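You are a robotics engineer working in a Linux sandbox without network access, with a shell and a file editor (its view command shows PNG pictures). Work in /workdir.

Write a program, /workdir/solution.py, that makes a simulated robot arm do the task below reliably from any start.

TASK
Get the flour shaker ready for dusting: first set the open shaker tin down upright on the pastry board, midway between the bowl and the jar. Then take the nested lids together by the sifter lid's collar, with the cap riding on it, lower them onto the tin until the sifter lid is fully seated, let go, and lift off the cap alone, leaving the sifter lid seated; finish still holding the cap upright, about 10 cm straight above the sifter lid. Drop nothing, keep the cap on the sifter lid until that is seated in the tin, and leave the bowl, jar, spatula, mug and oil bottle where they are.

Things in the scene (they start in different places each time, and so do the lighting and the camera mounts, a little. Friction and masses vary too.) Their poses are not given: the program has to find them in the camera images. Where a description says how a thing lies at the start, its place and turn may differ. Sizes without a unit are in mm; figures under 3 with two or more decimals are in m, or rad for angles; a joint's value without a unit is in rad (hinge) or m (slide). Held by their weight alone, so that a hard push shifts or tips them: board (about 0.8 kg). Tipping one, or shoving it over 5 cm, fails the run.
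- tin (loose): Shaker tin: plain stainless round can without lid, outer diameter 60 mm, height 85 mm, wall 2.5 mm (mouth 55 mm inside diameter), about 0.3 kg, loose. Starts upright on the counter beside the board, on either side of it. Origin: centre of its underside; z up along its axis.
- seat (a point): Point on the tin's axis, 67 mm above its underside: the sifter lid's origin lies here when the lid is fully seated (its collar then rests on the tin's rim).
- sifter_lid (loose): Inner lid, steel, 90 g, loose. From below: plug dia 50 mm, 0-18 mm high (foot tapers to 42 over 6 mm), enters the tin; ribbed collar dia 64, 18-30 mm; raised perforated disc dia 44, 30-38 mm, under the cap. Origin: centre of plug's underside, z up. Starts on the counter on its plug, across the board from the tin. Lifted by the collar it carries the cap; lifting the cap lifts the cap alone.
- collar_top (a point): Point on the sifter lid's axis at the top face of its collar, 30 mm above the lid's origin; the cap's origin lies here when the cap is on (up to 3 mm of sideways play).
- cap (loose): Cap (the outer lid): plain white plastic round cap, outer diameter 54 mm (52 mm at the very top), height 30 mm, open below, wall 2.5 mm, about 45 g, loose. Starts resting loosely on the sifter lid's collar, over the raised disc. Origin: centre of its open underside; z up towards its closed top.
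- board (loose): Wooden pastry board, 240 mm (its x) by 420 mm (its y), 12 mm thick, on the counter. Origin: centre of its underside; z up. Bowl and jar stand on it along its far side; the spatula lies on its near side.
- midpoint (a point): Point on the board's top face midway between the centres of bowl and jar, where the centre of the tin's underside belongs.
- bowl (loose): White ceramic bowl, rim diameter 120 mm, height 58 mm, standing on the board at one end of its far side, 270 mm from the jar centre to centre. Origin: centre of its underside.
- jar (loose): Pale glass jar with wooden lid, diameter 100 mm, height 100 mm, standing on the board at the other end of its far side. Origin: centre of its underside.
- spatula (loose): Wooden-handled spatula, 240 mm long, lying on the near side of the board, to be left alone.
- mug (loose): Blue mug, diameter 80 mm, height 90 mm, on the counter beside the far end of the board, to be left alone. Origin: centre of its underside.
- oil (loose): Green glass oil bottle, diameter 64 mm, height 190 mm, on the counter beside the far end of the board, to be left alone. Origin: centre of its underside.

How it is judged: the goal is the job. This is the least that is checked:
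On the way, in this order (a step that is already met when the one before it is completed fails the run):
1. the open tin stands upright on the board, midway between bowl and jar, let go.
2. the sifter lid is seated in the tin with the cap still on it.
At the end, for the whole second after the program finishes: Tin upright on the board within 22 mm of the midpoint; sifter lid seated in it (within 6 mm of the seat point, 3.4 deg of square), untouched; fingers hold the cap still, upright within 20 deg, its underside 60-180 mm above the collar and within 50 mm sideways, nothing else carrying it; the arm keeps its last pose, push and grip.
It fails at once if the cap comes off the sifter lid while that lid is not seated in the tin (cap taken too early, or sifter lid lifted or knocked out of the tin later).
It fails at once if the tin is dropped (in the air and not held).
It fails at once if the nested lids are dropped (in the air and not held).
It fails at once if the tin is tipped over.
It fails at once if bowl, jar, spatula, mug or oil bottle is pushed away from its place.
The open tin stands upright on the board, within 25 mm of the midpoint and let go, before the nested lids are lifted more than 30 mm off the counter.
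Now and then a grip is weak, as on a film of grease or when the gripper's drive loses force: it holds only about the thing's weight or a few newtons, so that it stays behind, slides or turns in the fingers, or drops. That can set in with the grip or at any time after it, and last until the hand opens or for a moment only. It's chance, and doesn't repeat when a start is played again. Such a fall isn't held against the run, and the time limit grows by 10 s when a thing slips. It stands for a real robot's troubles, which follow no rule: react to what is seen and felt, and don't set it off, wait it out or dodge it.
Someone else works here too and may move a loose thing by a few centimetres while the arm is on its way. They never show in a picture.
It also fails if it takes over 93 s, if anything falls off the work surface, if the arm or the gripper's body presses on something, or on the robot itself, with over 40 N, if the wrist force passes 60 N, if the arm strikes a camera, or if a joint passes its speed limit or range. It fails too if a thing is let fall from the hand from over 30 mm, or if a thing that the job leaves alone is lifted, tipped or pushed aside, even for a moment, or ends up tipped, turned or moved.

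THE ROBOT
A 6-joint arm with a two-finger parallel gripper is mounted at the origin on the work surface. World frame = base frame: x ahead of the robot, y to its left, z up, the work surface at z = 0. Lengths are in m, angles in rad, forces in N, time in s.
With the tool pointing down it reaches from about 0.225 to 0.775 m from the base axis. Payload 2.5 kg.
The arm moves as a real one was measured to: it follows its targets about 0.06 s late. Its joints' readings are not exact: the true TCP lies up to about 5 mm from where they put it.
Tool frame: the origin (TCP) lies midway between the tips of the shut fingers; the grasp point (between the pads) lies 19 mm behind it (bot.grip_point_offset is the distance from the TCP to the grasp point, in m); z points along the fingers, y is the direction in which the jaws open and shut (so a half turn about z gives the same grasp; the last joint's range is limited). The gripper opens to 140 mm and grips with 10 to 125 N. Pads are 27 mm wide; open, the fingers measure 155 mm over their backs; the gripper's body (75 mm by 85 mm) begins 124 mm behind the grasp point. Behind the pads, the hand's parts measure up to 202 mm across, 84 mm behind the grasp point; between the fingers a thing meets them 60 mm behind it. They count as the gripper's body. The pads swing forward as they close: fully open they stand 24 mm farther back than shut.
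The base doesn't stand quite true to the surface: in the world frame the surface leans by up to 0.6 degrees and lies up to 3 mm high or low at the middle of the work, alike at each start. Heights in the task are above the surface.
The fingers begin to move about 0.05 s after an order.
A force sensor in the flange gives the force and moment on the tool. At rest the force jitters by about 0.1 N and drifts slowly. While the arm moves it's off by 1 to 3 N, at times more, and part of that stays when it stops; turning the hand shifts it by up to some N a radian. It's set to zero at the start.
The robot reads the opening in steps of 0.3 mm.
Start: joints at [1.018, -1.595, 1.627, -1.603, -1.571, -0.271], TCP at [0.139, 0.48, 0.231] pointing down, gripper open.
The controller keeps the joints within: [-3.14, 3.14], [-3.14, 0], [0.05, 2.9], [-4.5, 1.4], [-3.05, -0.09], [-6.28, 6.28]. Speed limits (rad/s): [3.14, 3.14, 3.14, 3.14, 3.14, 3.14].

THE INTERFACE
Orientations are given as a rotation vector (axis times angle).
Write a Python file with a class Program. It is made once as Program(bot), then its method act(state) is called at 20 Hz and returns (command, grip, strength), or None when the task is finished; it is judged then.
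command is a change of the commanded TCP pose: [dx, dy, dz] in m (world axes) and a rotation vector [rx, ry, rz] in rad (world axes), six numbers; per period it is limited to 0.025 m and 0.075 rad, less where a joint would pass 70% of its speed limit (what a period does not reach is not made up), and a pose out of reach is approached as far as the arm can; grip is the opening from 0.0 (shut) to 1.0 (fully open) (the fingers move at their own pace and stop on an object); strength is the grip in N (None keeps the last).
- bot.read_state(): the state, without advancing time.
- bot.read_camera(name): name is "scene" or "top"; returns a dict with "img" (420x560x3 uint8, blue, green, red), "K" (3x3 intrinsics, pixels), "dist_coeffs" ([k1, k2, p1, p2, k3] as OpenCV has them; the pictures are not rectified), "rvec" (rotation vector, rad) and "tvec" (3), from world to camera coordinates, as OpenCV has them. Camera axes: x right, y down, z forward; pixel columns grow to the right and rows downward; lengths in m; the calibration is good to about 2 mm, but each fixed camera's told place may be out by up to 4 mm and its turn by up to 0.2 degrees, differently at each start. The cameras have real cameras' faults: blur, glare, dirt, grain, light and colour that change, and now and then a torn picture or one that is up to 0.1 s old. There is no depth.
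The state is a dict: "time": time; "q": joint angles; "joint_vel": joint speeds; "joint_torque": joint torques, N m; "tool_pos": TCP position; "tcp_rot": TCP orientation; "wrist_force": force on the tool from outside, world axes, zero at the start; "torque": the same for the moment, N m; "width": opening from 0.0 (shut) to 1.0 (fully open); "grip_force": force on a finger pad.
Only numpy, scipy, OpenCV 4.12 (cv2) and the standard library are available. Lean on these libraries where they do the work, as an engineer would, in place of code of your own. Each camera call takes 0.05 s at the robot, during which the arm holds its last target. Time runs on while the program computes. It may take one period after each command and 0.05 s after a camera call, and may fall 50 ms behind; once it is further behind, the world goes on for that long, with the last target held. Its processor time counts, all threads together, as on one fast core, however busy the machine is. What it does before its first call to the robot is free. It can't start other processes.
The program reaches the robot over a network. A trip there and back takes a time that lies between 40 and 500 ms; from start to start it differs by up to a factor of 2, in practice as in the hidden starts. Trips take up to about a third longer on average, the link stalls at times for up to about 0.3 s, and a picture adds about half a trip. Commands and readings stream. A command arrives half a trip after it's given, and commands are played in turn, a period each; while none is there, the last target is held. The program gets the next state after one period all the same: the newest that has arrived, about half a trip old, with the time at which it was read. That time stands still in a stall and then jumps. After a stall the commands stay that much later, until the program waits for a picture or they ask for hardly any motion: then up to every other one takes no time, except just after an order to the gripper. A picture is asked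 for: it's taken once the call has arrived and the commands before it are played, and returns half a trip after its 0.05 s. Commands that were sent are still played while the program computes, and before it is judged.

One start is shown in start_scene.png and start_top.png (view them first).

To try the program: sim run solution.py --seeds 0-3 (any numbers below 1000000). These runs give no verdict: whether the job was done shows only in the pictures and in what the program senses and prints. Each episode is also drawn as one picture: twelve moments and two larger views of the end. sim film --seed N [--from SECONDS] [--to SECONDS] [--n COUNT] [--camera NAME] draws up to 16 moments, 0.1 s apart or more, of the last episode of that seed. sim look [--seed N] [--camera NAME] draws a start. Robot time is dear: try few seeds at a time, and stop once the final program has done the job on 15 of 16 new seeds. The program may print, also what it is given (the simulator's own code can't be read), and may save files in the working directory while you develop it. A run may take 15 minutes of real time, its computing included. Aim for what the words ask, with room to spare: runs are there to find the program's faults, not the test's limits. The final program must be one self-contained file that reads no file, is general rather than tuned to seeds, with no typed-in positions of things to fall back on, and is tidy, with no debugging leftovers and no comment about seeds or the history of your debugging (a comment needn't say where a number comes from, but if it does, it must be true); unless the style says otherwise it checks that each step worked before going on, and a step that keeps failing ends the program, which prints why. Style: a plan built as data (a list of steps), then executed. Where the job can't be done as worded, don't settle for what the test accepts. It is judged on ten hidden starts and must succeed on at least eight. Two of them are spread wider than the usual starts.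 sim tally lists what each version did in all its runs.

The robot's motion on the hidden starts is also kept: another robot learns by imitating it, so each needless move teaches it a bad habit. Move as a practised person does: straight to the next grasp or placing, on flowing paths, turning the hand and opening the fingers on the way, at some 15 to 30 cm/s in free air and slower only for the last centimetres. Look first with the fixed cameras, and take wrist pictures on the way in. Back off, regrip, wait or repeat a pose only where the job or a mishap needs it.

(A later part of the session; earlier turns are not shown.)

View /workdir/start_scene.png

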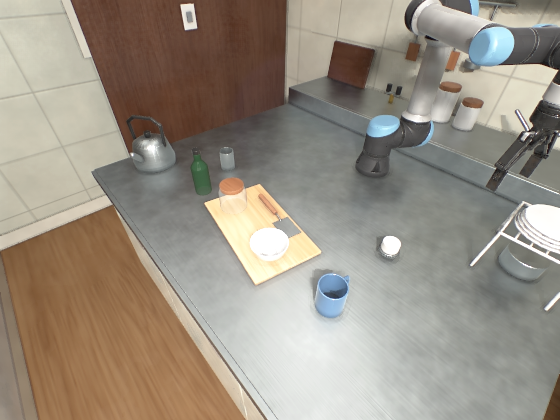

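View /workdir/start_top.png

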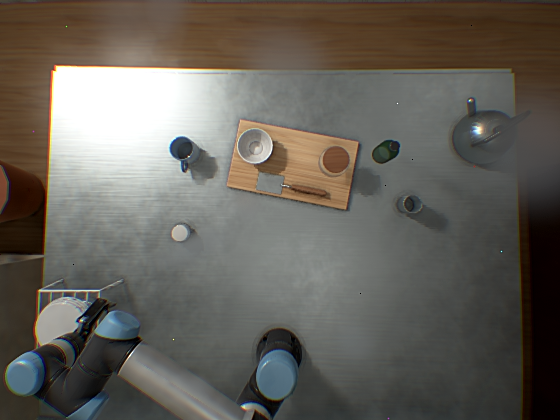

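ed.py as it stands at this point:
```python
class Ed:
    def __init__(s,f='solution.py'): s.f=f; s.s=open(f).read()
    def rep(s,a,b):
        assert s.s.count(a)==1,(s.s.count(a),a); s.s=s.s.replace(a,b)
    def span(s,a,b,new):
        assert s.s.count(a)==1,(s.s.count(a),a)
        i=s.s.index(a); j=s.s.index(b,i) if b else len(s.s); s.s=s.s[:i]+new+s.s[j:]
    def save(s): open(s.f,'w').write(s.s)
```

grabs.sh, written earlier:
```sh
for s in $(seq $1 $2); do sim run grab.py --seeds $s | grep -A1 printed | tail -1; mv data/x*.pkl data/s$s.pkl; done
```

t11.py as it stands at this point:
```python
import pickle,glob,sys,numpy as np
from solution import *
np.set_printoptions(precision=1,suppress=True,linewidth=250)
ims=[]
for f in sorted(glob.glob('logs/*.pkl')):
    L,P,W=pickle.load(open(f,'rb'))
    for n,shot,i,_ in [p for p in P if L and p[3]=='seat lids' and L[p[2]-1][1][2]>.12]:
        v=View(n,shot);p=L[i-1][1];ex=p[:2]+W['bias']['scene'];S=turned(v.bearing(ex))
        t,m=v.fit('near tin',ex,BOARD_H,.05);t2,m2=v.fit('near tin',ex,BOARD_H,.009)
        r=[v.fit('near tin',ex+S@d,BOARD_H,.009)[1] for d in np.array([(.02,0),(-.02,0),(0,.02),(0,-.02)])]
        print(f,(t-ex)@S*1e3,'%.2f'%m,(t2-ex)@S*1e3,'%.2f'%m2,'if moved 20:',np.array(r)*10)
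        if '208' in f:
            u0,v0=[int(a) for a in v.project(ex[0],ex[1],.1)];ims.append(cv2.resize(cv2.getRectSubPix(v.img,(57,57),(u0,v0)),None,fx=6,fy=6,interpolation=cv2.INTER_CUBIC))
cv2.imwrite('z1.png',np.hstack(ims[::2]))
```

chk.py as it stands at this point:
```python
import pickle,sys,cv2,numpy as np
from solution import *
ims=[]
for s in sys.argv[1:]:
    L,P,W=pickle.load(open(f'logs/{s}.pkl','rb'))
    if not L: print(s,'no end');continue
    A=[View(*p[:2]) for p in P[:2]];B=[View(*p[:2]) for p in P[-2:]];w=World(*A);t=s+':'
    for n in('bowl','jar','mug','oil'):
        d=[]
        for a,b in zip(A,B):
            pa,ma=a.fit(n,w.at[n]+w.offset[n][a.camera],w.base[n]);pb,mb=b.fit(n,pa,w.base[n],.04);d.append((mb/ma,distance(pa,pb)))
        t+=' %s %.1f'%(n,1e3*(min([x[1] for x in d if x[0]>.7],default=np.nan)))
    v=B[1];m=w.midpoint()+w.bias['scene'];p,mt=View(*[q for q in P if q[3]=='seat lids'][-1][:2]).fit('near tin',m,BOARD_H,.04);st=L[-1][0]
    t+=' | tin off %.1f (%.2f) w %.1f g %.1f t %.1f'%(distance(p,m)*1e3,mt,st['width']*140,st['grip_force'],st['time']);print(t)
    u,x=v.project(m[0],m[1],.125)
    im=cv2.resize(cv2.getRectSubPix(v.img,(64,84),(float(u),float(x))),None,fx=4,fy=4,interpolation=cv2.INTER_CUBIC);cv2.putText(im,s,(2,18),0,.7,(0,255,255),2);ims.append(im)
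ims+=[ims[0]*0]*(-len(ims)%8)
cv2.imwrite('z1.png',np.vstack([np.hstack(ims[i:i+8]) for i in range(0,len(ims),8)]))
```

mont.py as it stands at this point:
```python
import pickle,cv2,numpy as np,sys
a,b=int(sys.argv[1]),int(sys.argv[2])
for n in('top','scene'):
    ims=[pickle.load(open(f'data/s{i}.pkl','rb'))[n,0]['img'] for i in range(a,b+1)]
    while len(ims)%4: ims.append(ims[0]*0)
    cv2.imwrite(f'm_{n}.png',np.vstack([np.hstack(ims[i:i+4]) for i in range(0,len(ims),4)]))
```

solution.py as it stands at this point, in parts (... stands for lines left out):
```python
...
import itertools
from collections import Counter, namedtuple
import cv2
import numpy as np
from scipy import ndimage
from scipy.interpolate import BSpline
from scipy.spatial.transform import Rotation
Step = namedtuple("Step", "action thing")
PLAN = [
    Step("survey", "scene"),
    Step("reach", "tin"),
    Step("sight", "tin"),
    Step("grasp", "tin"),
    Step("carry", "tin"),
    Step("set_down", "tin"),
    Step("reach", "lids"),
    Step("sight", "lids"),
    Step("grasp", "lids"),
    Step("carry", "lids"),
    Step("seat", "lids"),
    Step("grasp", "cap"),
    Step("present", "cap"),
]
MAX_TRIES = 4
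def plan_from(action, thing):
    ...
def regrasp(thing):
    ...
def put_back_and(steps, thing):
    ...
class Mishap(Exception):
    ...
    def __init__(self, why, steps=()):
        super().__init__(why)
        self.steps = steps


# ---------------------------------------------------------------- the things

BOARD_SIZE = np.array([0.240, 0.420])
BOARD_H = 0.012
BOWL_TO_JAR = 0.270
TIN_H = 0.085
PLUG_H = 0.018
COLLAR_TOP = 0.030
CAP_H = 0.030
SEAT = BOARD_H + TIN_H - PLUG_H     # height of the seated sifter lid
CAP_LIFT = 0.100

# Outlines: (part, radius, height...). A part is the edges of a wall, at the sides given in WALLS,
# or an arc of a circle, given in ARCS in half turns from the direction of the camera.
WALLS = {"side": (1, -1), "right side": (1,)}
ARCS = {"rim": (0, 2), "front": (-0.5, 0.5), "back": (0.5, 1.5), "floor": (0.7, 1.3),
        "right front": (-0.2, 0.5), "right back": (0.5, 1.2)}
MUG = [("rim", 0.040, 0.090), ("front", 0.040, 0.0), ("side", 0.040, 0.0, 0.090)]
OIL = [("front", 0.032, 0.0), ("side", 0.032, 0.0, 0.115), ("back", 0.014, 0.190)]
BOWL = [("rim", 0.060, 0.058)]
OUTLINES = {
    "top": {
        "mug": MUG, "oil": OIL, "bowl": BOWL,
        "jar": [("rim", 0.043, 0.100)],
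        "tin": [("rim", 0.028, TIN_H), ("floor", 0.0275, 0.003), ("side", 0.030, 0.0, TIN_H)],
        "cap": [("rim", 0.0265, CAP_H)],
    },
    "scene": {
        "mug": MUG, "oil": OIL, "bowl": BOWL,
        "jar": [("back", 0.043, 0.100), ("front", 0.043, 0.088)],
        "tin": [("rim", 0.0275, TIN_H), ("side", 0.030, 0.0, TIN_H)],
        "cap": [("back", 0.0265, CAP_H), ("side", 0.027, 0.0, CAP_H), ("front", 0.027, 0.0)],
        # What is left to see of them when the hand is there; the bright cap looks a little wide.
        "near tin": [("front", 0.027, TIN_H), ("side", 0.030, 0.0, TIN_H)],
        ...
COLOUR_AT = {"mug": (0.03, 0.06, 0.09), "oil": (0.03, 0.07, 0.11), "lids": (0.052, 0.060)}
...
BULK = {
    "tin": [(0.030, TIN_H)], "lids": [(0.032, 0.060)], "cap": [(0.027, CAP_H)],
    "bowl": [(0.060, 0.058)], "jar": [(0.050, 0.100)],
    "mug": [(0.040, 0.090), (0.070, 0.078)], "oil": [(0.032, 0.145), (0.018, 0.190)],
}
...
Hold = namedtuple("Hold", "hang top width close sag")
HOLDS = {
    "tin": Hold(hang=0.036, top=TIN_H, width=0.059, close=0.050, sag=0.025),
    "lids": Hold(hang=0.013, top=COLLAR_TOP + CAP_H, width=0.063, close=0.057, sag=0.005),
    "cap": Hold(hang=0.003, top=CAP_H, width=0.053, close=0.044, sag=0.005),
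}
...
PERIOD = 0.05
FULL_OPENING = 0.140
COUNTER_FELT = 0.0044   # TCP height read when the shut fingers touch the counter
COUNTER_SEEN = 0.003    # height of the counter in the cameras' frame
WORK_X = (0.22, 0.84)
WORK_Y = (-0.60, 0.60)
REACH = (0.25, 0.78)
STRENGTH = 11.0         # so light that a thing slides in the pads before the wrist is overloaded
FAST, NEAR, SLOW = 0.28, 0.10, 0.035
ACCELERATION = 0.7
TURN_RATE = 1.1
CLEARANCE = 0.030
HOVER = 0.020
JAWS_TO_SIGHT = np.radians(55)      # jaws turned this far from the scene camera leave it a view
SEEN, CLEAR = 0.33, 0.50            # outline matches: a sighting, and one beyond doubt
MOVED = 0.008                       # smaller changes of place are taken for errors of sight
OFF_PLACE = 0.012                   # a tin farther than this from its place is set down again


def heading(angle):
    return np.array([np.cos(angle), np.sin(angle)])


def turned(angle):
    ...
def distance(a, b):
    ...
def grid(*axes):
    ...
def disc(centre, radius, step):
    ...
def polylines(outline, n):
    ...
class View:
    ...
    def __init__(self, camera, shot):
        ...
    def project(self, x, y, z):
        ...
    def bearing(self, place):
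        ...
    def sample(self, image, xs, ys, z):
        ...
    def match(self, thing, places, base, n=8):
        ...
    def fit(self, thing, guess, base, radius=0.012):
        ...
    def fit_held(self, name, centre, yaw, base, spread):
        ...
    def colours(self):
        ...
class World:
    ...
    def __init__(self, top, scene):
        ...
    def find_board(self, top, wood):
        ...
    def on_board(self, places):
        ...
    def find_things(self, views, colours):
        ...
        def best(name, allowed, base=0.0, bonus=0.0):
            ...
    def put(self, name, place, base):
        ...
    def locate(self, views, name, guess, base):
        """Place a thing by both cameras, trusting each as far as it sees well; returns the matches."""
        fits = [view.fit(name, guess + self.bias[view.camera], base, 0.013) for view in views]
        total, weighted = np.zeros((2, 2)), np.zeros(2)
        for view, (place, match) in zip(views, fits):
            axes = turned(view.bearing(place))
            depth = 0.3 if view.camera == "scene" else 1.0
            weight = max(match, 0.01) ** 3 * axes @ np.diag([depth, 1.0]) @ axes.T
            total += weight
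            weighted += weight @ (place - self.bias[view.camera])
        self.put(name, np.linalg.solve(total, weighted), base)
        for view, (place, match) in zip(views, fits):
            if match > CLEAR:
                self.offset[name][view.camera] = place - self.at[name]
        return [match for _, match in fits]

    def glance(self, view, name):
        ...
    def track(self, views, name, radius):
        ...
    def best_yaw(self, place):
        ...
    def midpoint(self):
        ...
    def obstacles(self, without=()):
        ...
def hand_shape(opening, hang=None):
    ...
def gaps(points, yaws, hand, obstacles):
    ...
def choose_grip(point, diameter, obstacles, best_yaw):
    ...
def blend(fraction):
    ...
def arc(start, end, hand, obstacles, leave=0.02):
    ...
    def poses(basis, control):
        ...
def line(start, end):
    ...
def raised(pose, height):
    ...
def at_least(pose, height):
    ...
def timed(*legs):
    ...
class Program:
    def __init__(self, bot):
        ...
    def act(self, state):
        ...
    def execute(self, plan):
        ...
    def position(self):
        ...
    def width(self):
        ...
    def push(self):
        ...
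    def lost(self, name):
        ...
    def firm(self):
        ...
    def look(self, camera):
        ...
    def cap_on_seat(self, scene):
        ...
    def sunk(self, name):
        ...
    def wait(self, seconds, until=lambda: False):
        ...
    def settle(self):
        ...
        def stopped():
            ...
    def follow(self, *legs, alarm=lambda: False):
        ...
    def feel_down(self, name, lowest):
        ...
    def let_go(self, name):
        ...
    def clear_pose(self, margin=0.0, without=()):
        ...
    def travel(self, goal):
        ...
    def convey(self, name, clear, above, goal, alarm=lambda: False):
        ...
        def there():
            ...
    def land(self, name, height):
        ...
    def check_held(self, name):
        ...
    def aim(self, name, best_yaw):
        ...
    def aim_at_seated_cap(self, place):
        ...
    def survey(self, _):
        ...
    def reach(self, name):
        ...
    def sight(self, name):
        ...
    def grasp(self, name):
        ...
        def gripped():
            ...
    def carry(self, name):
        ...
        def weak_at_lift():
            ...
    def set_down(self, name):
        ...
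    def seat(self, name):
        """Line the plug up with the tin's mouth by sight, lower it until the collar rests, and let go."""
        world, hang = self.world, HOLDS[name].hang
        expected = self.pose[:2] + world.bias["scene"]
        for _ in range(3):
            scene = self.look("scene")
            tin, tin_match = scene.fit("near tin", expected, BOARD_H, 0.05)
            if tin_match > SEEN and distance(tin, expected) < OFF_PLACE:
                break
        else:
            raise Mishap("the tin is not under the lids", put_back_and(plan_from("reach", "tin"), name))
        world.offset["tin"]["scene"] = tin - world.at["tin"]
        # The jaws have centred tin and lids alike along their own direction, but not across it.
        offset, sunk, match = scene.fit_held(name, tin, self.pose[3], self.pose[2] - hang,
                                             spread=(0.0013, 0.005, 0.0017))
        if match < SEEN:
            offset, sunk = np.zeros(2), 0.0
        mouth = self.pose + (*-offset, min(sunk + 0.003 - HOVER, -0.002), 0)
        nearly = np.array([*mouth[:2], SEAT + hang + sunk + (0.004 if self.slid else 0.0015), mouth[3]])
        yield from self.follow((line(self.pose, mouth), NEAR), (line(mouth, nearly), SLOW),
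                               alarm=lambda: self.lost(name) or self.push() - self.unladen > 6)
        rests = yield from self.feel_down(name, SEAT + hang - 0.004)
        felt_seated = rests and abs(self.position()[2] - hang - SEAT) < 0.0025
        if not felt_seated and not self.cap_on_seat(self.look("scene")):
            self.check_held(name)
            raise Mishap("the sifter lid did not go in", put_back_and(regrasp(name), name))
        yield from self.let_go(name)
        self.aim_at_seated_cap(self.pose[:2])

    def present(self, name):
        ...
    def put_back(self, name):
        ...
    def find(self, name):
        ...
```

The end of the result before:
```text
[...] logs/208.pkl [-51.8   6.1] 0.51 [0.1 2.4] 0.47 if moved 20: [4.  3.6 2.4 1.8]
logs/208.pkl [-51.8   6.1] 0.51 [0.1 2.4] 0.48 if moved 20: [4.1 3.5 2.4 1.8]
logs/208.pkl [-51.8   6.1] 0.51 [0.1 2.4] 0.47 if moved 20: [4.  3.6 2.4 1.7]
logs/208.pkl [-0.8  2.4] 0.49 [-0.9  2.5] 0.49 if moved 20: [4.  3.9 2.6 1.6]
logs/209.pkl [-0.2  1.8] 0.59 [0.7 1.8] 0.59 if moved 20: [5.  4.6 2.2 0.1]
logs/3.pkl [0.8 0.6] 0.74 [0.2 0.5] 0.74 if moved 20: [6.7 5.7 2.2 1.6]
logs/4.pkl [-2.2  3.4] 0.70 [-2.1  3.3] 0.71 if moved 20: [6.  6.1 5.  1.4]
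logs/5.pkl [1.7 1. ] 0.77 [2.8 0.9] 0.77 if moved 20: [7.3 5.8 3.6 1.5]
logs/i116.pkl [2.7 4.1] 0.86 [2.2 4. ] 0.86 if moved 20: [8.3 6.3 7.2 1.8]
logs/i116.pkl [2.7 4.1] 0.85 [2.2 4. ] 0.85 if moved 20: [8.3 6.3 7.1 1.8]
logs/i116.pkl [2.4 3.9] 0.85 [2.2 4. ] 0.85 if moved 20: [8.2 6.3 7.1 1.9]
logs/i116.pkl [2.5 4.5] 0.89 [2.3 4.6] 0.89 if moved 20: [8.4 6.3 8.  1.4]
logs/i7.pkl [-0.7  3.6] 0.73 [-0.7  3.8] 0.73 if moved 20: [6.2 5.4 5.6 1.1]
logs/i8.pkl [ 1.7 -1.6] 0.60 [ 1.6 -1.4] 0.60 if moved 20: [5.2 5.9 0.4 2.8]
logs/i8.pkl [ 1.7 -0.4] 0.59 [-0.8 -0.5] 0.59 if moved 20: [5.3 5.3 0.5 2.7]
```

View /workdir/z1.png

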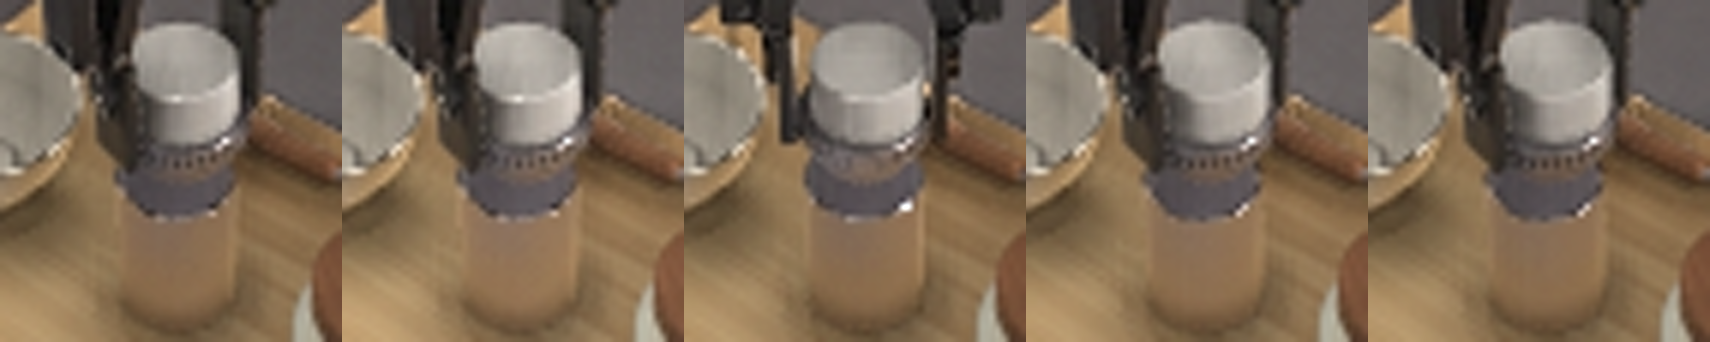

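```bash
cd /workdir; python3 - <<'E'
from ed import Ed
e=Ed()
e.rep('scene.fit("near tin", expected, BOARD_H, 0.05)','scene.fit("near tin", expected, BOARD_H, OFF_PLACE + 0.003)')
e.rep('OFF_PLACE = 0.012','OFF_PLACE = 0.014')
e.rep('''"near tin": [("front", 0.027, TIN_H), ("side", 0.030, 0.0, TIN_H)]''','''"near tin": [("front", 0.027, TIN_H), ("side", 0.030, 0.020, TIN_H)]''')
e.save()
E
python3 - <<'E'
import pickle,glob,numpy as np
from solution import *
np.set_printoptions(precision=1,suppress=True,linewidth=250)
R=[];Q=[]
for f in sorted(glob.glob('logs/*.pkl')):
    L,P,W=pickle.load(open(f,'rb'))
    for n,shot,i,_ in [p for p in P if L and p[3]=='seat lids' and L[p[2]-1][1][2]>.12]:
        v=View(n,shot);p=L[i-1][1];ex=p[:2]+W['bias']['scene'];S=turned(v.bearing(ex))
        t,m=v.fit('near tin',ex,BOARD_H,.017);R.append((distance(t,ex)*1e3,m))
        for d in np.array([(.025,0),(-.025,0),(0,.025),(0,-.025)]):
            t,m=v.fit('near tin',ex+S@d,BOARD_H,.017);Q.append(distance(t,ex+S@d)<.014 and m>SEEN)
R=np.array(R);print(R[:,0],R[:,1].min(),np.mean(np.reshape(Q,(-1,4)),0))
for s,t in(('2',2.7),('3',3.4),('117',2.2),('203',4.3),('205',4.6),('206',4.5),('207',1.9),('i8',2.2)):
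    L,P,W=pickle.load(open(f'logs/{s}.pkl','rb'));h=L[P[2][2]-1][1]
    st=min((l[0] for l in L),key=lambda a:abs(a['time']-t));print(s,'dist to hover %.0f'%(distance(st['tool_pos'],h[:3])*1e3),'look at %.1f'%L[P[2][2]][0]['time'],t)
E
sed -i "s/BOARD_H,.04)$/BOARD_H,.02)/; s/'near tin',m,BOARD_H,.04/'near tin',m,BOARD_H,.022/" chk.py; sed -n '/^class Program/,$p' solution.py
```

```text
[ 2.   2.8  2.9  3.8  1.5  4.   5.7  3.9  1.6  4.4  2.7  3.5 10.6  2.7  3.5  1.8  3.8  2.4  1.6  4.1  1.8  8.1  2.7  2.7  2.7  5.3  5.7  5.3  3.4  3.4  3.4  2.8  1.6  3.1  3.7  3.1  4.9  4.8  4.8  5.1  4.4  0.8  1.4] 0.4958970844745636 [0.  0.3 0.  0. ]
2 dist to hover 93 look at 3.0 2.7
3 dist to hover 239 look at 4.4 3.4
117 dist to hover 182 look at 2.9 2.2
203 dist to hover 84 look at 4.4 4.3
205 dist to hover 148 look at 5.0 4.6
206 dist to hover 96 look at 4.8 4.5
207 dist to hover 201 look at 2.6 1.9
i8 dist to hover 85 look at 2.5 2.2
class Program:
    def __init__(self, bot):
        cv2.setNumThreads(1)
        self.bot = bot
        self.state = bot.read_state()
        jaws = Rotation.from_rotvec(self.state["tcp_rot"]).as_matrix()[:, 1]
        self.pose = np.array([*self.position(), np.arctan2(jaws[1], jaws[0])])    # as commanded
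        self.opening = FULL_OPENING
        self.world = None
        self.goal = None        # pose of the next grasp, or of the one that holds a thing now
        self.placed = None      # pose in which the tin was let go on the board
        self.unladen = 0.0      # upward force read before the last grip
        self.gripped_at = None  # opening read at the last grip
        self.slid = False       # whether the held thing may have moved in the pads since
        self.job = self.execute(PLAN)

    def act(self, state):
        self.state = state
        if self.gripped_at is not None:
            self.slid |= (abs(self.width() - self.gripped_at) > 0.0007
                          or abs(state["grip_force"] - STRENGTH) > 1.5)
        target = next(self.job, None)
        if target is None:
            return None
        dx, dy, dz, turn = target - self.pose
        self.pose = np.array(target)
        return [dx, dy, dz, 0.0, 0.0, turn], self.opening / FULL_OPENING, STRENGTH

    def execute(self, plan):
        """Run the steps; each is a generator of one target pose per period."""
        failures = Counter()
        steps = list(plan)
        while steps:
            step = steps.pop(0)
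            try:
                yield from getattr(self, step.action)(step.thing)
            except Mishap as mishap:
                failures[step] += 1
                print(f"{self.state['time']:.1f} s, {step.action} {step.thing}: {mishap}")
                if not mishap.steps or failures[step] >= MAX_TRIES:
                    print(f"Stopped, the job is not done: {mishap}")
                    return
                steps = list(mishap.steps)
        print("Done: the sifter lid is seated in the tin and the cap is held above it.")

    # -- senses

    def position(self):
        return np.asarray(self.state["tool_pos"]) - (0, 0, COUNTER_FELT)

    def width(self):
        return self.state["width"] * FULL_OPENING

    def push(self):
        return self.state["wrist_force"][2]

    def lost(self, name):
        return self.width() < HOLDS[name].close + 0.002

    def firm(self):
        return self.state["grip_force"] > 0.8 * STRENGTH

    def look(self, camera):
        return View(camera, self.bot.read_camera(camera))

    def cap_on_seat(self, scene):
        """Whether the picture shows the cap just where it rides on a lid seated in the tin."""
        expected = self.world.at["tin"] + self.world.offset["tin"]["scene"]
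        place, match = scene.fit("near cap", expected, SEAT + COLLAR_TOP, 0.035)
        return match > SEEN and distance(place, expected) < 0.010

    def sunk(self, name):
        """How far the held thing has sunk in the pads, from a new picture; None if it does not show."""
        _, sunk, match = self.look("scene").fit_held(
            name, self.pose[:2] + self.world.bias["scene"], self.pose[3],
            self.pose[2] - HOLDS[name].hang, spread=(0.003, 0.004, 0.010))
        return sunk if match > SEEN else None

    # -- motions

    def wait(self, seconds, until=lambda: False):
        for _ in range(round(seconds / PERIOD)):
            if until():
                return
            yield self.pose

    def settle(self):
        """Wait until the readings show the hand arrived, or stopped by a contact."""
        def stopped():
            return self.push() - self.unladen > 8 and np.abs(self.state["joint_vel"]).max() < 0.015

        yield from self.wait(1.5, lambda: distance(self.position(), self.pose[:3]) < 0.0015 or stopped())

    def follow(self, *legs, alarm=lambda: False):
        """Move along the legs; returns False, having braked, if the alarm went off."""
        poses = timed(*legs)
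        for i, pose in enumerate(poses):
            if alarm():
                for share in (0.6, 0.25):
                    yield self.pose + share * (pose - poses[max(i - 1, 0)])
                return False
            yield pose
        return True

    def feel_down(self, name, lowest):
        """Creep down until the held thing is felt to rest on something; returns whether it does.

        The target leads the last reading by so little that a late reading cannot build up force.
        """
        yield from self.settle()
        limit = min(self.push(), self.unladen + 1.0) + 4.0
        for _ in range(300):
            if self.push() > limit:
                return True
            if self.position()[2] < lowest or self.lost(name):
                break
            lead = self.position()[2] - self.pose[2]
            yield raised(self.pose, -np.clip(0.0015 - lead, 0, 0.0003))
        return False

    def let_go(self, name):
        width = HOLDS[name].width
        self.opening = width + 0.024
        yield from self.wait(1.5, lambda: self.width() > width + 0.005)

    def clear_pose(self, margin=0.0, without=()):
        """The pose straight above in which the fingers are clear of what stands between them."""
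        world = self.world
        tops = [world.base[name] + HOLDS[name].top for name in HOLDS.keys() & world.at.keys()
                if name not in without and distance(world.at[name], self.pose[:2]) < 0.08]
        return at_least(self.pose, max(tops, default=0.0) + margin)

    def travel(self, goal):
        """Take the empty hand to a pose, rising clear first."""
        clear = self.clear_pose()
        leave = 0.02 if clear[2] > self.pose[2] else 0.0
        path = arc(clear, goal, hand_shape(self.opening), self.world.obstacles(), leave)
        yield from self.follow((line(self.pose, clear), FAST), (path, FAST))

    def convey(self, name, clear, above, goal, alarm=lambda: False):
        """Take the held thing straight up to `clear`, over to `above` and straight down to `goal`.

        A thing that has slid hangs lower than planned, so it is not taken down from `above`.
        Returns False if the alarm went off.
        """
        hold = HOLDS[name]
        path = arc(clear, above, hand_shape(hold.width, hold.hang + hold.sag), self.world.obstacles({name}))
        last = (3 * goal + above) / 4
        legs = ((line(self.pose, clear), NEAR), (path, FAST),
                (line(above, last), NEAR), (line(last, goal), NEAR / 2))

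        def there():
            return distance(self.pose[:2], goal[:2]) < 0.001 and self.pose[2] < above[2] + 0.008

        yield from self.follow(*legs, alarm=lambda: self.lost(name) or alarm() or (self.slid and there()))
        yield from self.settle()
        self.check_held(name)
        return there()

    def land(self, name, height):
        """Bring the held thing to rest, which unslid it does at this TCP height; returns whether felt."""
        lowest = height - 0.005
        if self.slid:
            sunk = self.sunk(name)
            if sunk is not None:
                near = min(height + sunk + 0.007, self.pose[2])
                yield from self.follow((line(self.pose, raised(self.pose, near - self.pose[2])), SLOW),
                                       alarm=lambda: self.lost(name) or self.push() - self.unladen > 6)
                if not self.firm():     # so weak a grip may never be felt to press
                    lowest += max(sunk - 0.005, 0)
        return (yield from self.feel_down(name, lowest))

    def check_held(self, name):
        if self.lost(name):
            self.world.at[name] = self.position()[:2]
            raise Mishap(f"the {name} slipped out of the fingers", regrasp(name))

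    def aim(self, name, best_yaw):
        """Choose the pose and the opening for grasping a thing."""
        world, hold = self.world, HOLDS[name]
        point = np.array([*world.at[name], world.base[name] + hold.hang])
        yaw, self.opening = choose_grip(point, hold.width, world.obstacles({name}), best_yaw)
        self.goal = np.array([*point, yaw])

    def aim_at_seated_cap(self, place):
        self.world.at.pop("lids", None)
        self.world.put("cap", place, SEAT + COLLAR_TOP)
        self.goal = np.array([*place, SEAT + COLLAR_TOP + HOLDS["cap"].hang, self.pose[3]])

    # -- steps

    def survey(self, _):
        """Find everything from the start pose."""
        self.world = World(self.look("top"), self.look("scene"))
        yield self.pose

    def reach(self, name):
        """Bring the open hand to just above a thing."""
        hold = HOLDS[name]
        self.aim(name, self.world.best_yaw(self.world.at[name]))
        yield from self.travel(raised(self.goal, hold.top - hold.hang + HOVER))

    def sight(self, name):
        """See whether anything was moved while the arm was on its way, and aim anew if so."""
        world = self.world
        scene = self.look("scene")
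        doubtful = []
        for other in world.at:
            shift, match = world.glance(scene, other)
            if (shift > MOVED and match > CLEAR) or (other == name and (shift > MOVED or match < SEEN)):
                doubtful.append(other)
        if doubtful:
            views = (self.look("top"), scene)
            seen = {other: world.track(views, other, 0.06) for other in doubtful}
            if not seen.get(name, True):
                raise Mishap(f"cannot see the {name} under the hand", regrasp(name))
            if distance(world.at[name], self.goal[:2]) > MOVED:
                self.aim(name, self.pose[3])
        if name == "lids" and (distance(world.at["tin"], self.placed[:2]) > OFF_PLACE
                               or distance(world.midpoint(), self.placed[:2]) > OFF_PLACE):
            raise Mishap("the tin is not midway between bowl and jar", plan_from("reach", "tin"))
        yield from ()

    def grasp(self, name):
        """Close the fingers gently on a thing and check its width and the grip."""
        hold = HOLDS[name]
        mouth = raised(self.goal, hold.top - hold.hang)
        if distance(self.pose[:2], mouth[:2]) < 0.001 and abs(self.pose[3] - mouth[3]) < 0.01:
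            legs = [(line(self.pose, self.goal), 1.2 * NEAR)]
        else:
            clear = at_least(self.pose, mouth[2] + HOVER)
            path = arc(clear, mouth, hand_shape(self.opening), self.world.obstacles({name}), leave=0.0)
            legs = [(line(self.pose, clear), NEAR), (path, 2 * NEAR), (line(mouth, self.goal), NEAR)]
        free = min(self.push(), 2.0)
        if not (yield from self.follow(*legs, alarm=lambda: self.push() - free > 12)):
            raise Mishap("the fingers ran into something", regrasp(name))
        self.unladen = self.push()
        for opening in np.linspace(self.opening, hold.close, 9)[1:]:
            self.opening = opening
            yield self.pose

        def gripped():
            return self.firm() and abs(self.width() - hold.width) < 0.003

        yield from self.wait(1.2, gripped)
        if not gripped():
            raise Mishap(f"no firm grip on the {name}", regrasp(name))
        self.gripped_at, self.slid = self.width(), False

    def carry(self, name):
        """Take the tin to just above the midpoint, or the lids to just above the tin."""
        hold = HOLDS[name]
        if name == "tin":
            place = self.world.midpoint()
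            goal = np.array([*place, BOARD_H + hold.hang + 0.0015, self.world.best_yaw(place)])
            above = raised(goal, hold.top - hold.hang)
        else:
            goal = above = at_least(self.placed, BOARD_H + TIN_H + HOVER + hold.hang)

        def weak_at_lift():
            return not self.firm() and distance(self.position()[:2], self.goal[:2]) < 0.02

        clear = raised(self.pose, hold.top - hold.hang)
        if not (yield from self.convey(name, clear, above, goal, weak_at_lift)):
            raise Mishap("the grip went weak", put_back_and(regrasp(name), name))

    def set_down(self, name):
        """Lower the tin until the board carries it, and let go."""
        rests = yield from self.land(name, BOARD_H + HOLDS[name].hang)
        self.check_held(name)
        self.placed = self.pose
        self.world.put(name, self.pose[:2], BOARD_H)
        yield from self.let_go(name)
        if not rests and self.world.glance(self.look("scene"), name)[0] > OFF_PLACE:
            raise Mishap("the tin does not stand where it was lowered", regrasp(name))

    def seat(self, name):
        """Line the plug up with the tin's mouth by sight, lower it until the collar rests, and let go."""
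        world, hang = self.world, HOLDS[name].hang
        expected = self.pose[:2] + world.bias["scene"]
        for _ in range(3):
            scene = self.look("scene")
            tin, tin_match = scene.fit("near tin", expected, BOARD_H, OFF_PLACE + 0.003)
            if tin_match > SEEN and distance(tin, expected) < OFF_PLACE:
                break
        else:
            raise Mishap("the tin is not under the lids", put_back_and(plan_from("reach", "tin"), name))
        world.offset["tin"]["scene"] = tin - world.at["tin"]
        # The jaws have centred tin and lids alike along their own direction, but not across it.
        offset, sunk, match = scene.fit_held(name, tin, self.pose[3], self.pose[2] - hang,
                                             spread=(0.0013, 0.005, 0.0017))
        if match < SEEN:
            offset, sunk = np.zeros(2), 0.0
        mouth = self.pose + (*-offset, min(sunk + 0.003 - HOVER, -0.002), 0)
        nearly = np.array([*mouth[:2], SEAT + hang + sunk + (0.004 if self.slid else 0.0015), mouth[3]])
        yield from self.follow((line(self.pose, mouth), NEAR), (line(mouth, nearly), SLOW),
                               alarm=lambda: self.lost(name) or self.push() - self.unladen > 6)
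        rests = yield from self.feel_down(name, SEAT + hang - 0.004)
        felt_seated = rests and abs(self.position()[2] - hang - SEAT) < 0.0025
        if not felt_seated and not self.cap_on_seat(self.look("scene")):
            self.check_held(name)
            raise Mishap("the sifter lid did not go in", put_back_and(regrasp(name), name))
        yield from self.let_go(name)
        self.aim_at_seated_cap(self.pose[:2])

    def present(self, name):
        """Lift the cap to above the sifter lid and check that it stays in the fingers."""
        hold = HOLDS[name]
        top = np.array([*self.pose[:2], SEAT + COLLAR_TOP + hold.hang + CAP_LIFT, self.pose[3]])
        clear = raised(self.pose, hold.top - hold.hang)
        if distance(top[:2], self.placed[:2]) > OFF_PLACE + MOVED:
            top[:2] = self.placed[:2]
            yield from self.convey(name, clear, top, top)
        else:
            yield from self.follow((line(self.pose, clear), 0.6 * NEAR), (line(clear, top), 2 * NEAR),
                                   alarm=lambda: self.lost(name))
            yield from self.settle()
        self.check_held(name)
        sunk = self.sunk(name) or 0.0
        yield from self.wait(0.3)
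        yield from self.wait(0.5, self.firm)
        self.check_held(name)
        if (self.slid and sunk > 0.012) or not self.firm():
            raise Mishap("the cap is not held firmly", put_back_and(regrasp(name), name))

    # -- steps after a mishap

    def put_back(self, name):
        """Set the held thing down where it was taken."""
        hold = HOLDS[name]
        goal = raised(self.goal, 0.0015)
        if distance(self.pose[:2], goal[:2]) < 0.002:
            clear = above = self.pose
        else:
            above = raised(goal, hold.top - hold.hang)
            clear = at_least(self.clear_pose(HOVER + hold.hang, without={name}), above[2])
        yield from self.convey(name, clear, above, goal)
        yield from self.land(name, self.goal[2])
        yield from self.let_go(name)

    def find(self, name):
        """Open the hand, rise clear and look for a thing; move out of the view if it does not show."""
        world = self.world
        yield from self.let_go(name)
        yield from self.follow((line(self.pose, self.clear_pose(HOVER)), NEAR))
        for radius in (0.08, 0.25):
            yield from self.settle()
            views = (self.look("top"), self.look("scene"))
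            if name == "cap" and self.cap_on_seat(views[1]):
                self.aim_at_seated_cap(self.placed[:2])
                return
            if world.track(views, name, radius):
                self.aim(name, self.pose[3])
                return
            out = distance(self.pose[:2], 0)
            aside = self.pose[:2] * max(out - 0.15, REACH[0] + 0.03) / out
            if radius < 0.25:
                yield from self.travel(np.array([*aside, 0.25, self.pose[3]]))
        raise Mishap(f"cannot find the {name} standing upright")
```

```bash
cd /workdir; python3 - <<'E'
from ed import Ed
e=Ed()
e.rep('        yield from ()\n','        yield self.pose\n')
e.save()
E
python3 - <<'E'
import pickle,glob,numpy as np
from solution import *
np.set_printoptions(precision=2,suppress=True,linewidth=250)
R=[]
for f in sorted(glob.glob('logs/2*.pkl')+glob.glob('logs/i*.pkl')):
    L,P,W=pickle.load(open(f,'rb'));ex=W['at']['tin']+W['offset']['tin']['scene']
    for p in P:
        if p[0]=='scene' and p[3] in('end','find cap'):
            v=View(*p[:2]);print(f,p[3],[(round(float(distance(a,ex))*1e3),round(m,2)) for a,m in (v.fit(o,ex,SEAT+.03,.035) for o in('near cap','cap'))])
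E
bash grabs.sh 300 339 >/dev/null; cat > t12.py <<'E'
import pickle,numpy as np
from solution import *
ims=[];mins=[]
for i in range(300,340):
    d=pickle.load(open(f'data/s{i}.pkl','rb'));at=[]
    for k in(0,1):
        V=[View(n,d[n,k]) for n in('top','scene')]
        try:w=World(*V);at.append(w.at)
        except Mishap as m: print(i,k,m)
    im=V[0].img.copy()
    if at:
        m={n:[v.fit(n,p+w.bias[v.camera],w.base[n])[1] for v in V] for n,p in w.at.items()}
        rep=max(distance(at[0][n],at[-1][n]) for n in at[0])*1e3
        if rep>2 or min(min(x) for x in m.values())<.45:print(i,'rep %.1f'%rep,{k:np.round(x,2).tolist() for k,x in m.items()})
        for n,p in w.at.items():
            u,v=V[0].project(p[0],p[1],.05);cv2.putText(im,n[0],(int(u)-4,int(v)+4),0,.5,(0,0,255),2)
    ims.append(im[70:280,90:480])
cv2.imwrite('z1.png',np.vstack([np.hstack(ims[i:i+5]) for i in range(0,40,5)]))
E
python3 t12.py
```

View /workdir/z1.png

```text
logs/2.pkl end [(36, 0.49), (33, 0.5)]
logs/200.pkl end [(38, 0.58), (37, 0.59)]
logs/201.pkl end [(37, 0.48), (36, 0.53)]
logs/202.pkl end [(34, 0.4), (33, 0.44)]
logs/203.pkl end [(26, 0.52), (25, 0.51)]
logs/204.pkl end [(28, 0.62), (28, 0.66)]
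logs/205.pkl end [(35, 0.58), (35, 0.55)]
logs/206.pkl end [(13, 0.4), (13, 0.42)]
logs/207.pkl end [(25, 0.63), (25, 0.66)]
logs/208.pkl end [(2, 0.49), (30, 0.51)]
logs/209.pkl end [(5, 0.52), (22, 0.47)]
logs/i116.pkl end [(34, 0.53), (30, 0.57)]
logs/i7.pkl find cap [(5, 0.87), (5, 0.75)]
logs/i7.pkl end [(34, 0.48), (33, 0.48)]
logs/i8.pkl find cap [(3, 0.79), (2, 0.71)]
logs/i8.pkl end [(11, 0.46), (37, 0.53)]
314 rep 0.6 {'mug': [0.66, 0.84], 'oil': [0.91, 0.93], 'tin': [0.72, 0.76], 'lids': [0.86, 0.52], 'bowl': [0.92, 0.27], 'jar': [0.94, 0.78]}
321 rep 3.1 {'mug': [0.81, 0.71], 'oil': [0.92, 0.89], 'tin': [0.77, 0.59], 'lids': [0.81, 0.68], 'bowl': [0.83, 0.81], 'jar': [0.94, 0.82]}
322 rep 0.8 {'mug': [0.83, 0.64], 'oil': [0.92, 0.34], 'tin': [0.87, 0.56], 'lids': [0.95, 0.91], 'bowl': [0.92, 0.83], 'jar': [0.94, 0.68]}
324 rep 10.2 {'mug': [0.76, 0.7], 'oil': [0.91, 0.88], 'tin': [0.67, 0.8], 'lids': [0.71, 0.9], 'bowl': [0.83, 0.86], 'jar': [0.87, 0.87]}
```

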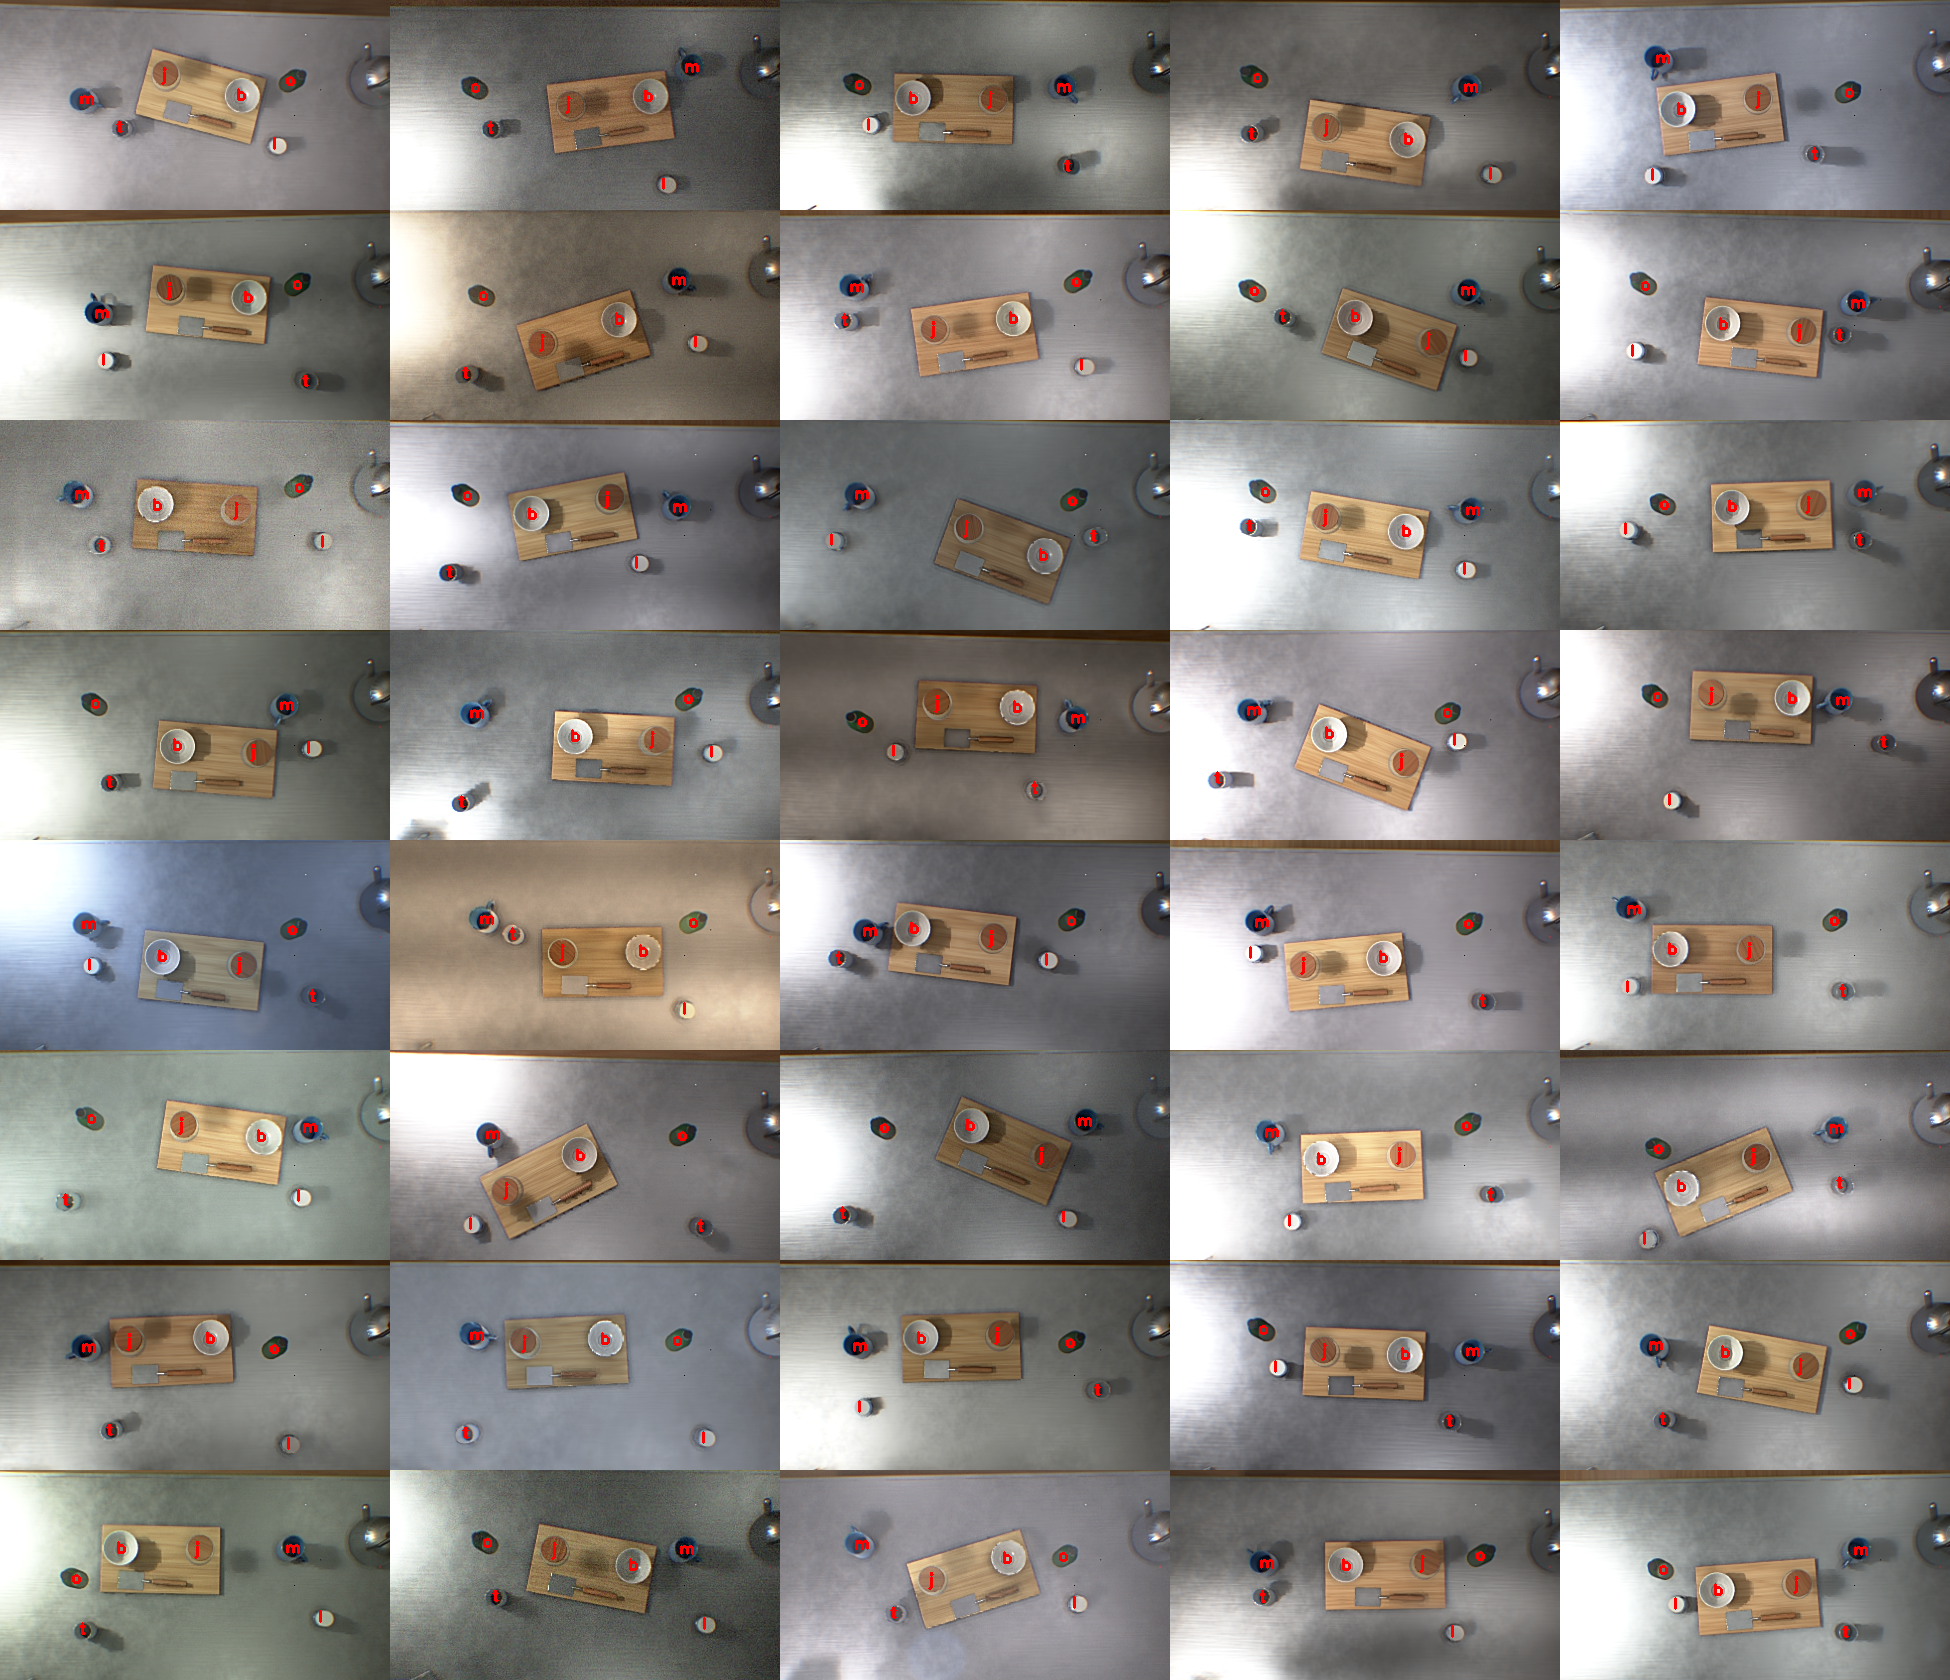

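```bash
cd /workdir; python3 - <<'E'
import pickle,numpy as np,glob
from solution import *
d=pickle.load(open('data/s324.pkl','rb'))
for k in(0,1):
    V=[View(n,d[n,k]) for n in('top','scene')];w=World(*V)
    print({n:[(v.fit(n,p+w.bias[v.camera],w.base[n])[0]*1e3).round().tolist() for v in V] for n,p in w.at.items()})
cv2.imwrite('z1.png',np.vstack([np.hstack([d[n,0]['img'],d[n,1]['img'],cv2.absdiff(d[n,0]['img'],d[n,1]['img'])*3]) for n in('top','scene')]))
n=t=0
for f in glob.glob('data/s*.pkl'):
    d=pickle.load(open(f,'rb'))
    for c in('top','scene'):
        a,b=[cv2.GaussianBlur(np.float32(d[c,k]['img'][...,1]),(0,0),1) for k in(0,1)];n+=2
        sh=[cv2.phaseCorrelate(a[r:r+42].copy(),b[r:r+42].copy())[0][0] for r in range(0,420,42)]
        if np.abs(sh).max()>.8:print(f,c,np.round(sh,1))
print(n)
E
```

View /workdir/z1.png

```text
{'mug': [[698.0, 388.0], [690.0, 389.0]], 'oil': [[669.0, -305.0], [665.0, -305.0]], 'tin': [[431.0, -323.0], [427.0, -337.0]], 'lids': [[435.0, 382.0], [427.0, 381.0]], 'bowl': [[562.0, 242.0], [557.0, 246.0]], 'jar': [[565.0, -25.0], [563.0, -21.0]]}
{'mug': [[698.0, 388.0], [690.0, 389.0]], 'oil': [[669.0, -305.0], [665.0, -305.0]], 'tin': [[430.0, -340.0], [428.0, -337.0]], 'lids': [[435.0, 382.0], [427.0, 381.0]], 'bowl': [[562.0, 241.0], [557.0, 246.0]], 'jar': [[564.0, -25.0], [563.0, -22.0]]}
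320
```

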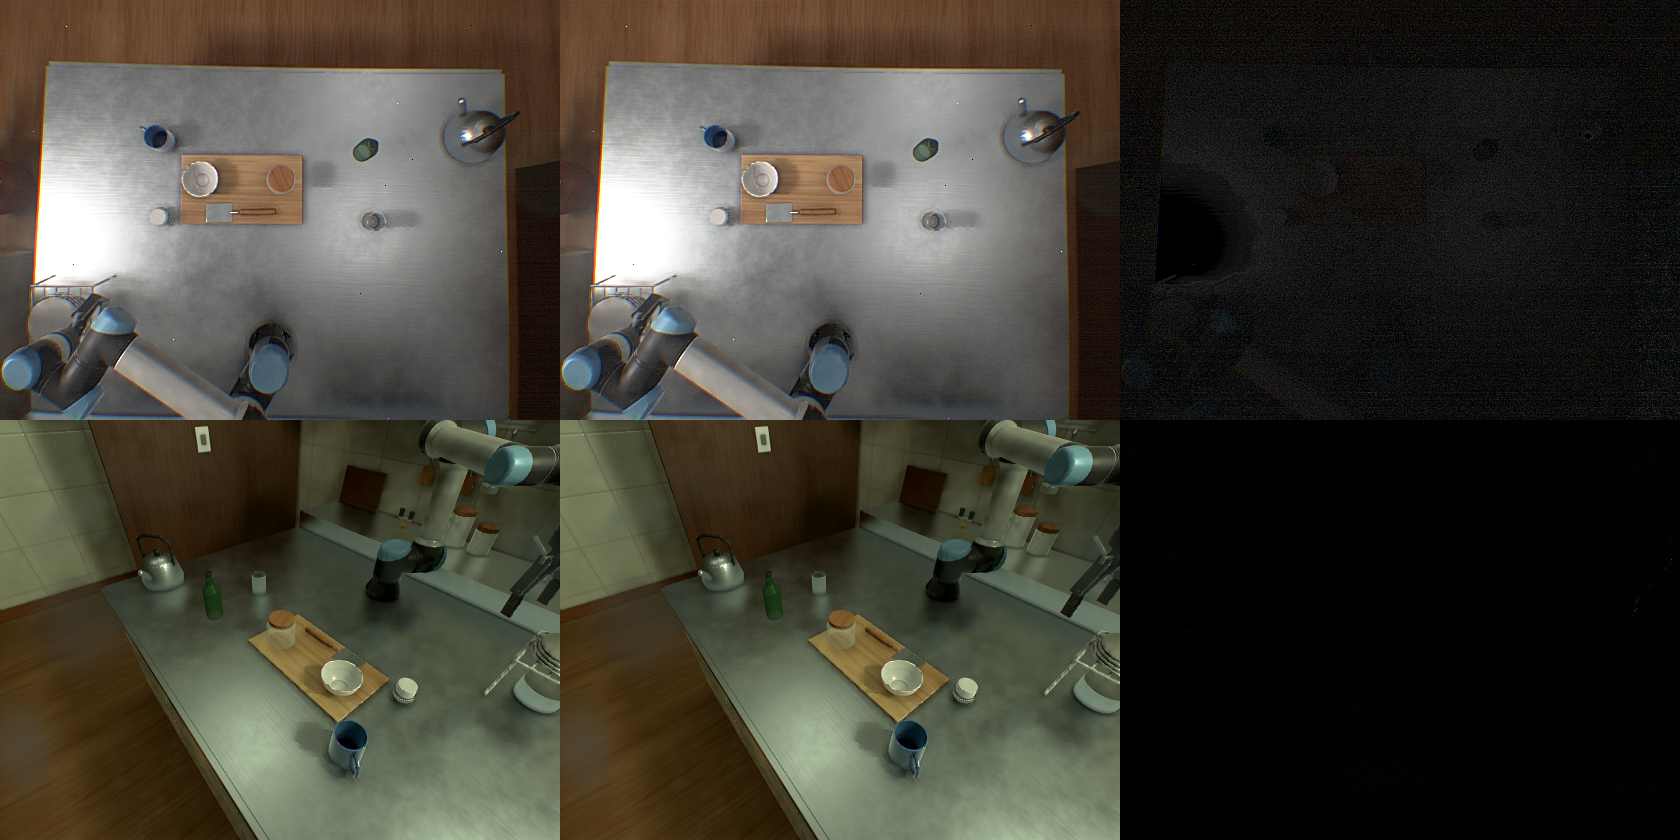

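```bash
cd /workdir; cat > t13.py <<'E'
import pickle,numpy as np,glob
from solution import *
np.set_printoptions(precision=1,suppress=True,linewidth=250)
R={'tin':[],'lids':[]};rep=[];gl=[]
for f in sorted(glob.glob('data/s*.pkl')):
    d=pickle.load(open(f,'rb'));V=[[View(n,d[n,k]) for n in('top','scene')] for k in(0,1)];ws=[World(*v) for v in V]
    rep.append(max(distance(ws[0].at[n],ws[1].at[n]) for n in('tin','lids'))*1e3)
    for w,v in zip(ws,V[::-1]):
        for n in R:
            R[n].append(distance(w.offset[n]['scene']-w.offset[n]['top'],2*w.bias['scene'])*1e3)
        gl.append([(lambda s,m:(s>MOVED and m>CLEAR) or (n in R and (s>MOVED or m<SEEN)))(*w.glance(v[1],n)) for n in('tin','lids','bowl','jar','mug','oil')])
print('rep',np.sort(rep)[-6:],{n:np.percentile(r,[50,90,97,100]) for n,r in R.items()},'doubts',np.sum(gl,0))
E
python3 t13.py; python3 - <<'E'
from ed import Ed
e=Ed()
e.rep('''        fits = [view.fit(name, guess + self.bias[view.camera], base, 0.013) for view in views]
''','''        places = disc(guess, 0.015, 0.0015)
        agreed = sum(view.match(name, places + self.bias[view.camera], base, 16) for view in views)
        guess = places[agreed.argmax()]
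        fits = [view.fit(name, guess + self.bias[view.camera], base, 0.0045 if view.camera == "top" else 0.012)
                for view in views]
''')
e.rep('''def cap_on_seat(self, scene):''','''def cap_on_seat(self, scene, outline):''')
e.rep('scene.fit("near cap", expected, SEAT','scene.fit(outline, expected, SEAT')
e.rep('self.cap_on_seat(self.look("scene"))','self.cap_on_seat(self.look("scene"), "near cap")')
e.rep('self.cap_on_seat(views[1])','self.cap_on_seat(views[1], "cap")')
e.save()
E
python3 t13.py; cp solution.py keep.py; sed -i 's/("floor", 0.0275, 0.003), ("side"/("floor", 0.0275, 0.003), ("front", 0.030, 0.0), ("side"/' solution.py; python3 t13.py; cp keep.py solution.py
```

```text
rep [ 1.   1.1  1.2  2.   3.1 10.2] {'tin': array([ 2.7,  6.7, 11. , 15.9]), 'lids': array([ 2.5,  6.5, 10. , 13.8])} doubts [0 3 0 0 0 0]
rep [0.7 0.8 1.  1.  1.8 3.3] {'tin': array([ 2.8,  6.2,  9.9, 11.9]), 'lids': array([ 2.5,  6.5, 11.8, 17.3])} doubts [0 2 0 0 0 0]
rep [0.8 0.9 0.9 1.5 1.7 1.9] {'tin': array([ 2.7,  7.3, 10.7, 12.2]), 'lids': array([ 2.5,  6.5, 11.8, 17.3])} doubts [0 2 0 0 0 0]
```

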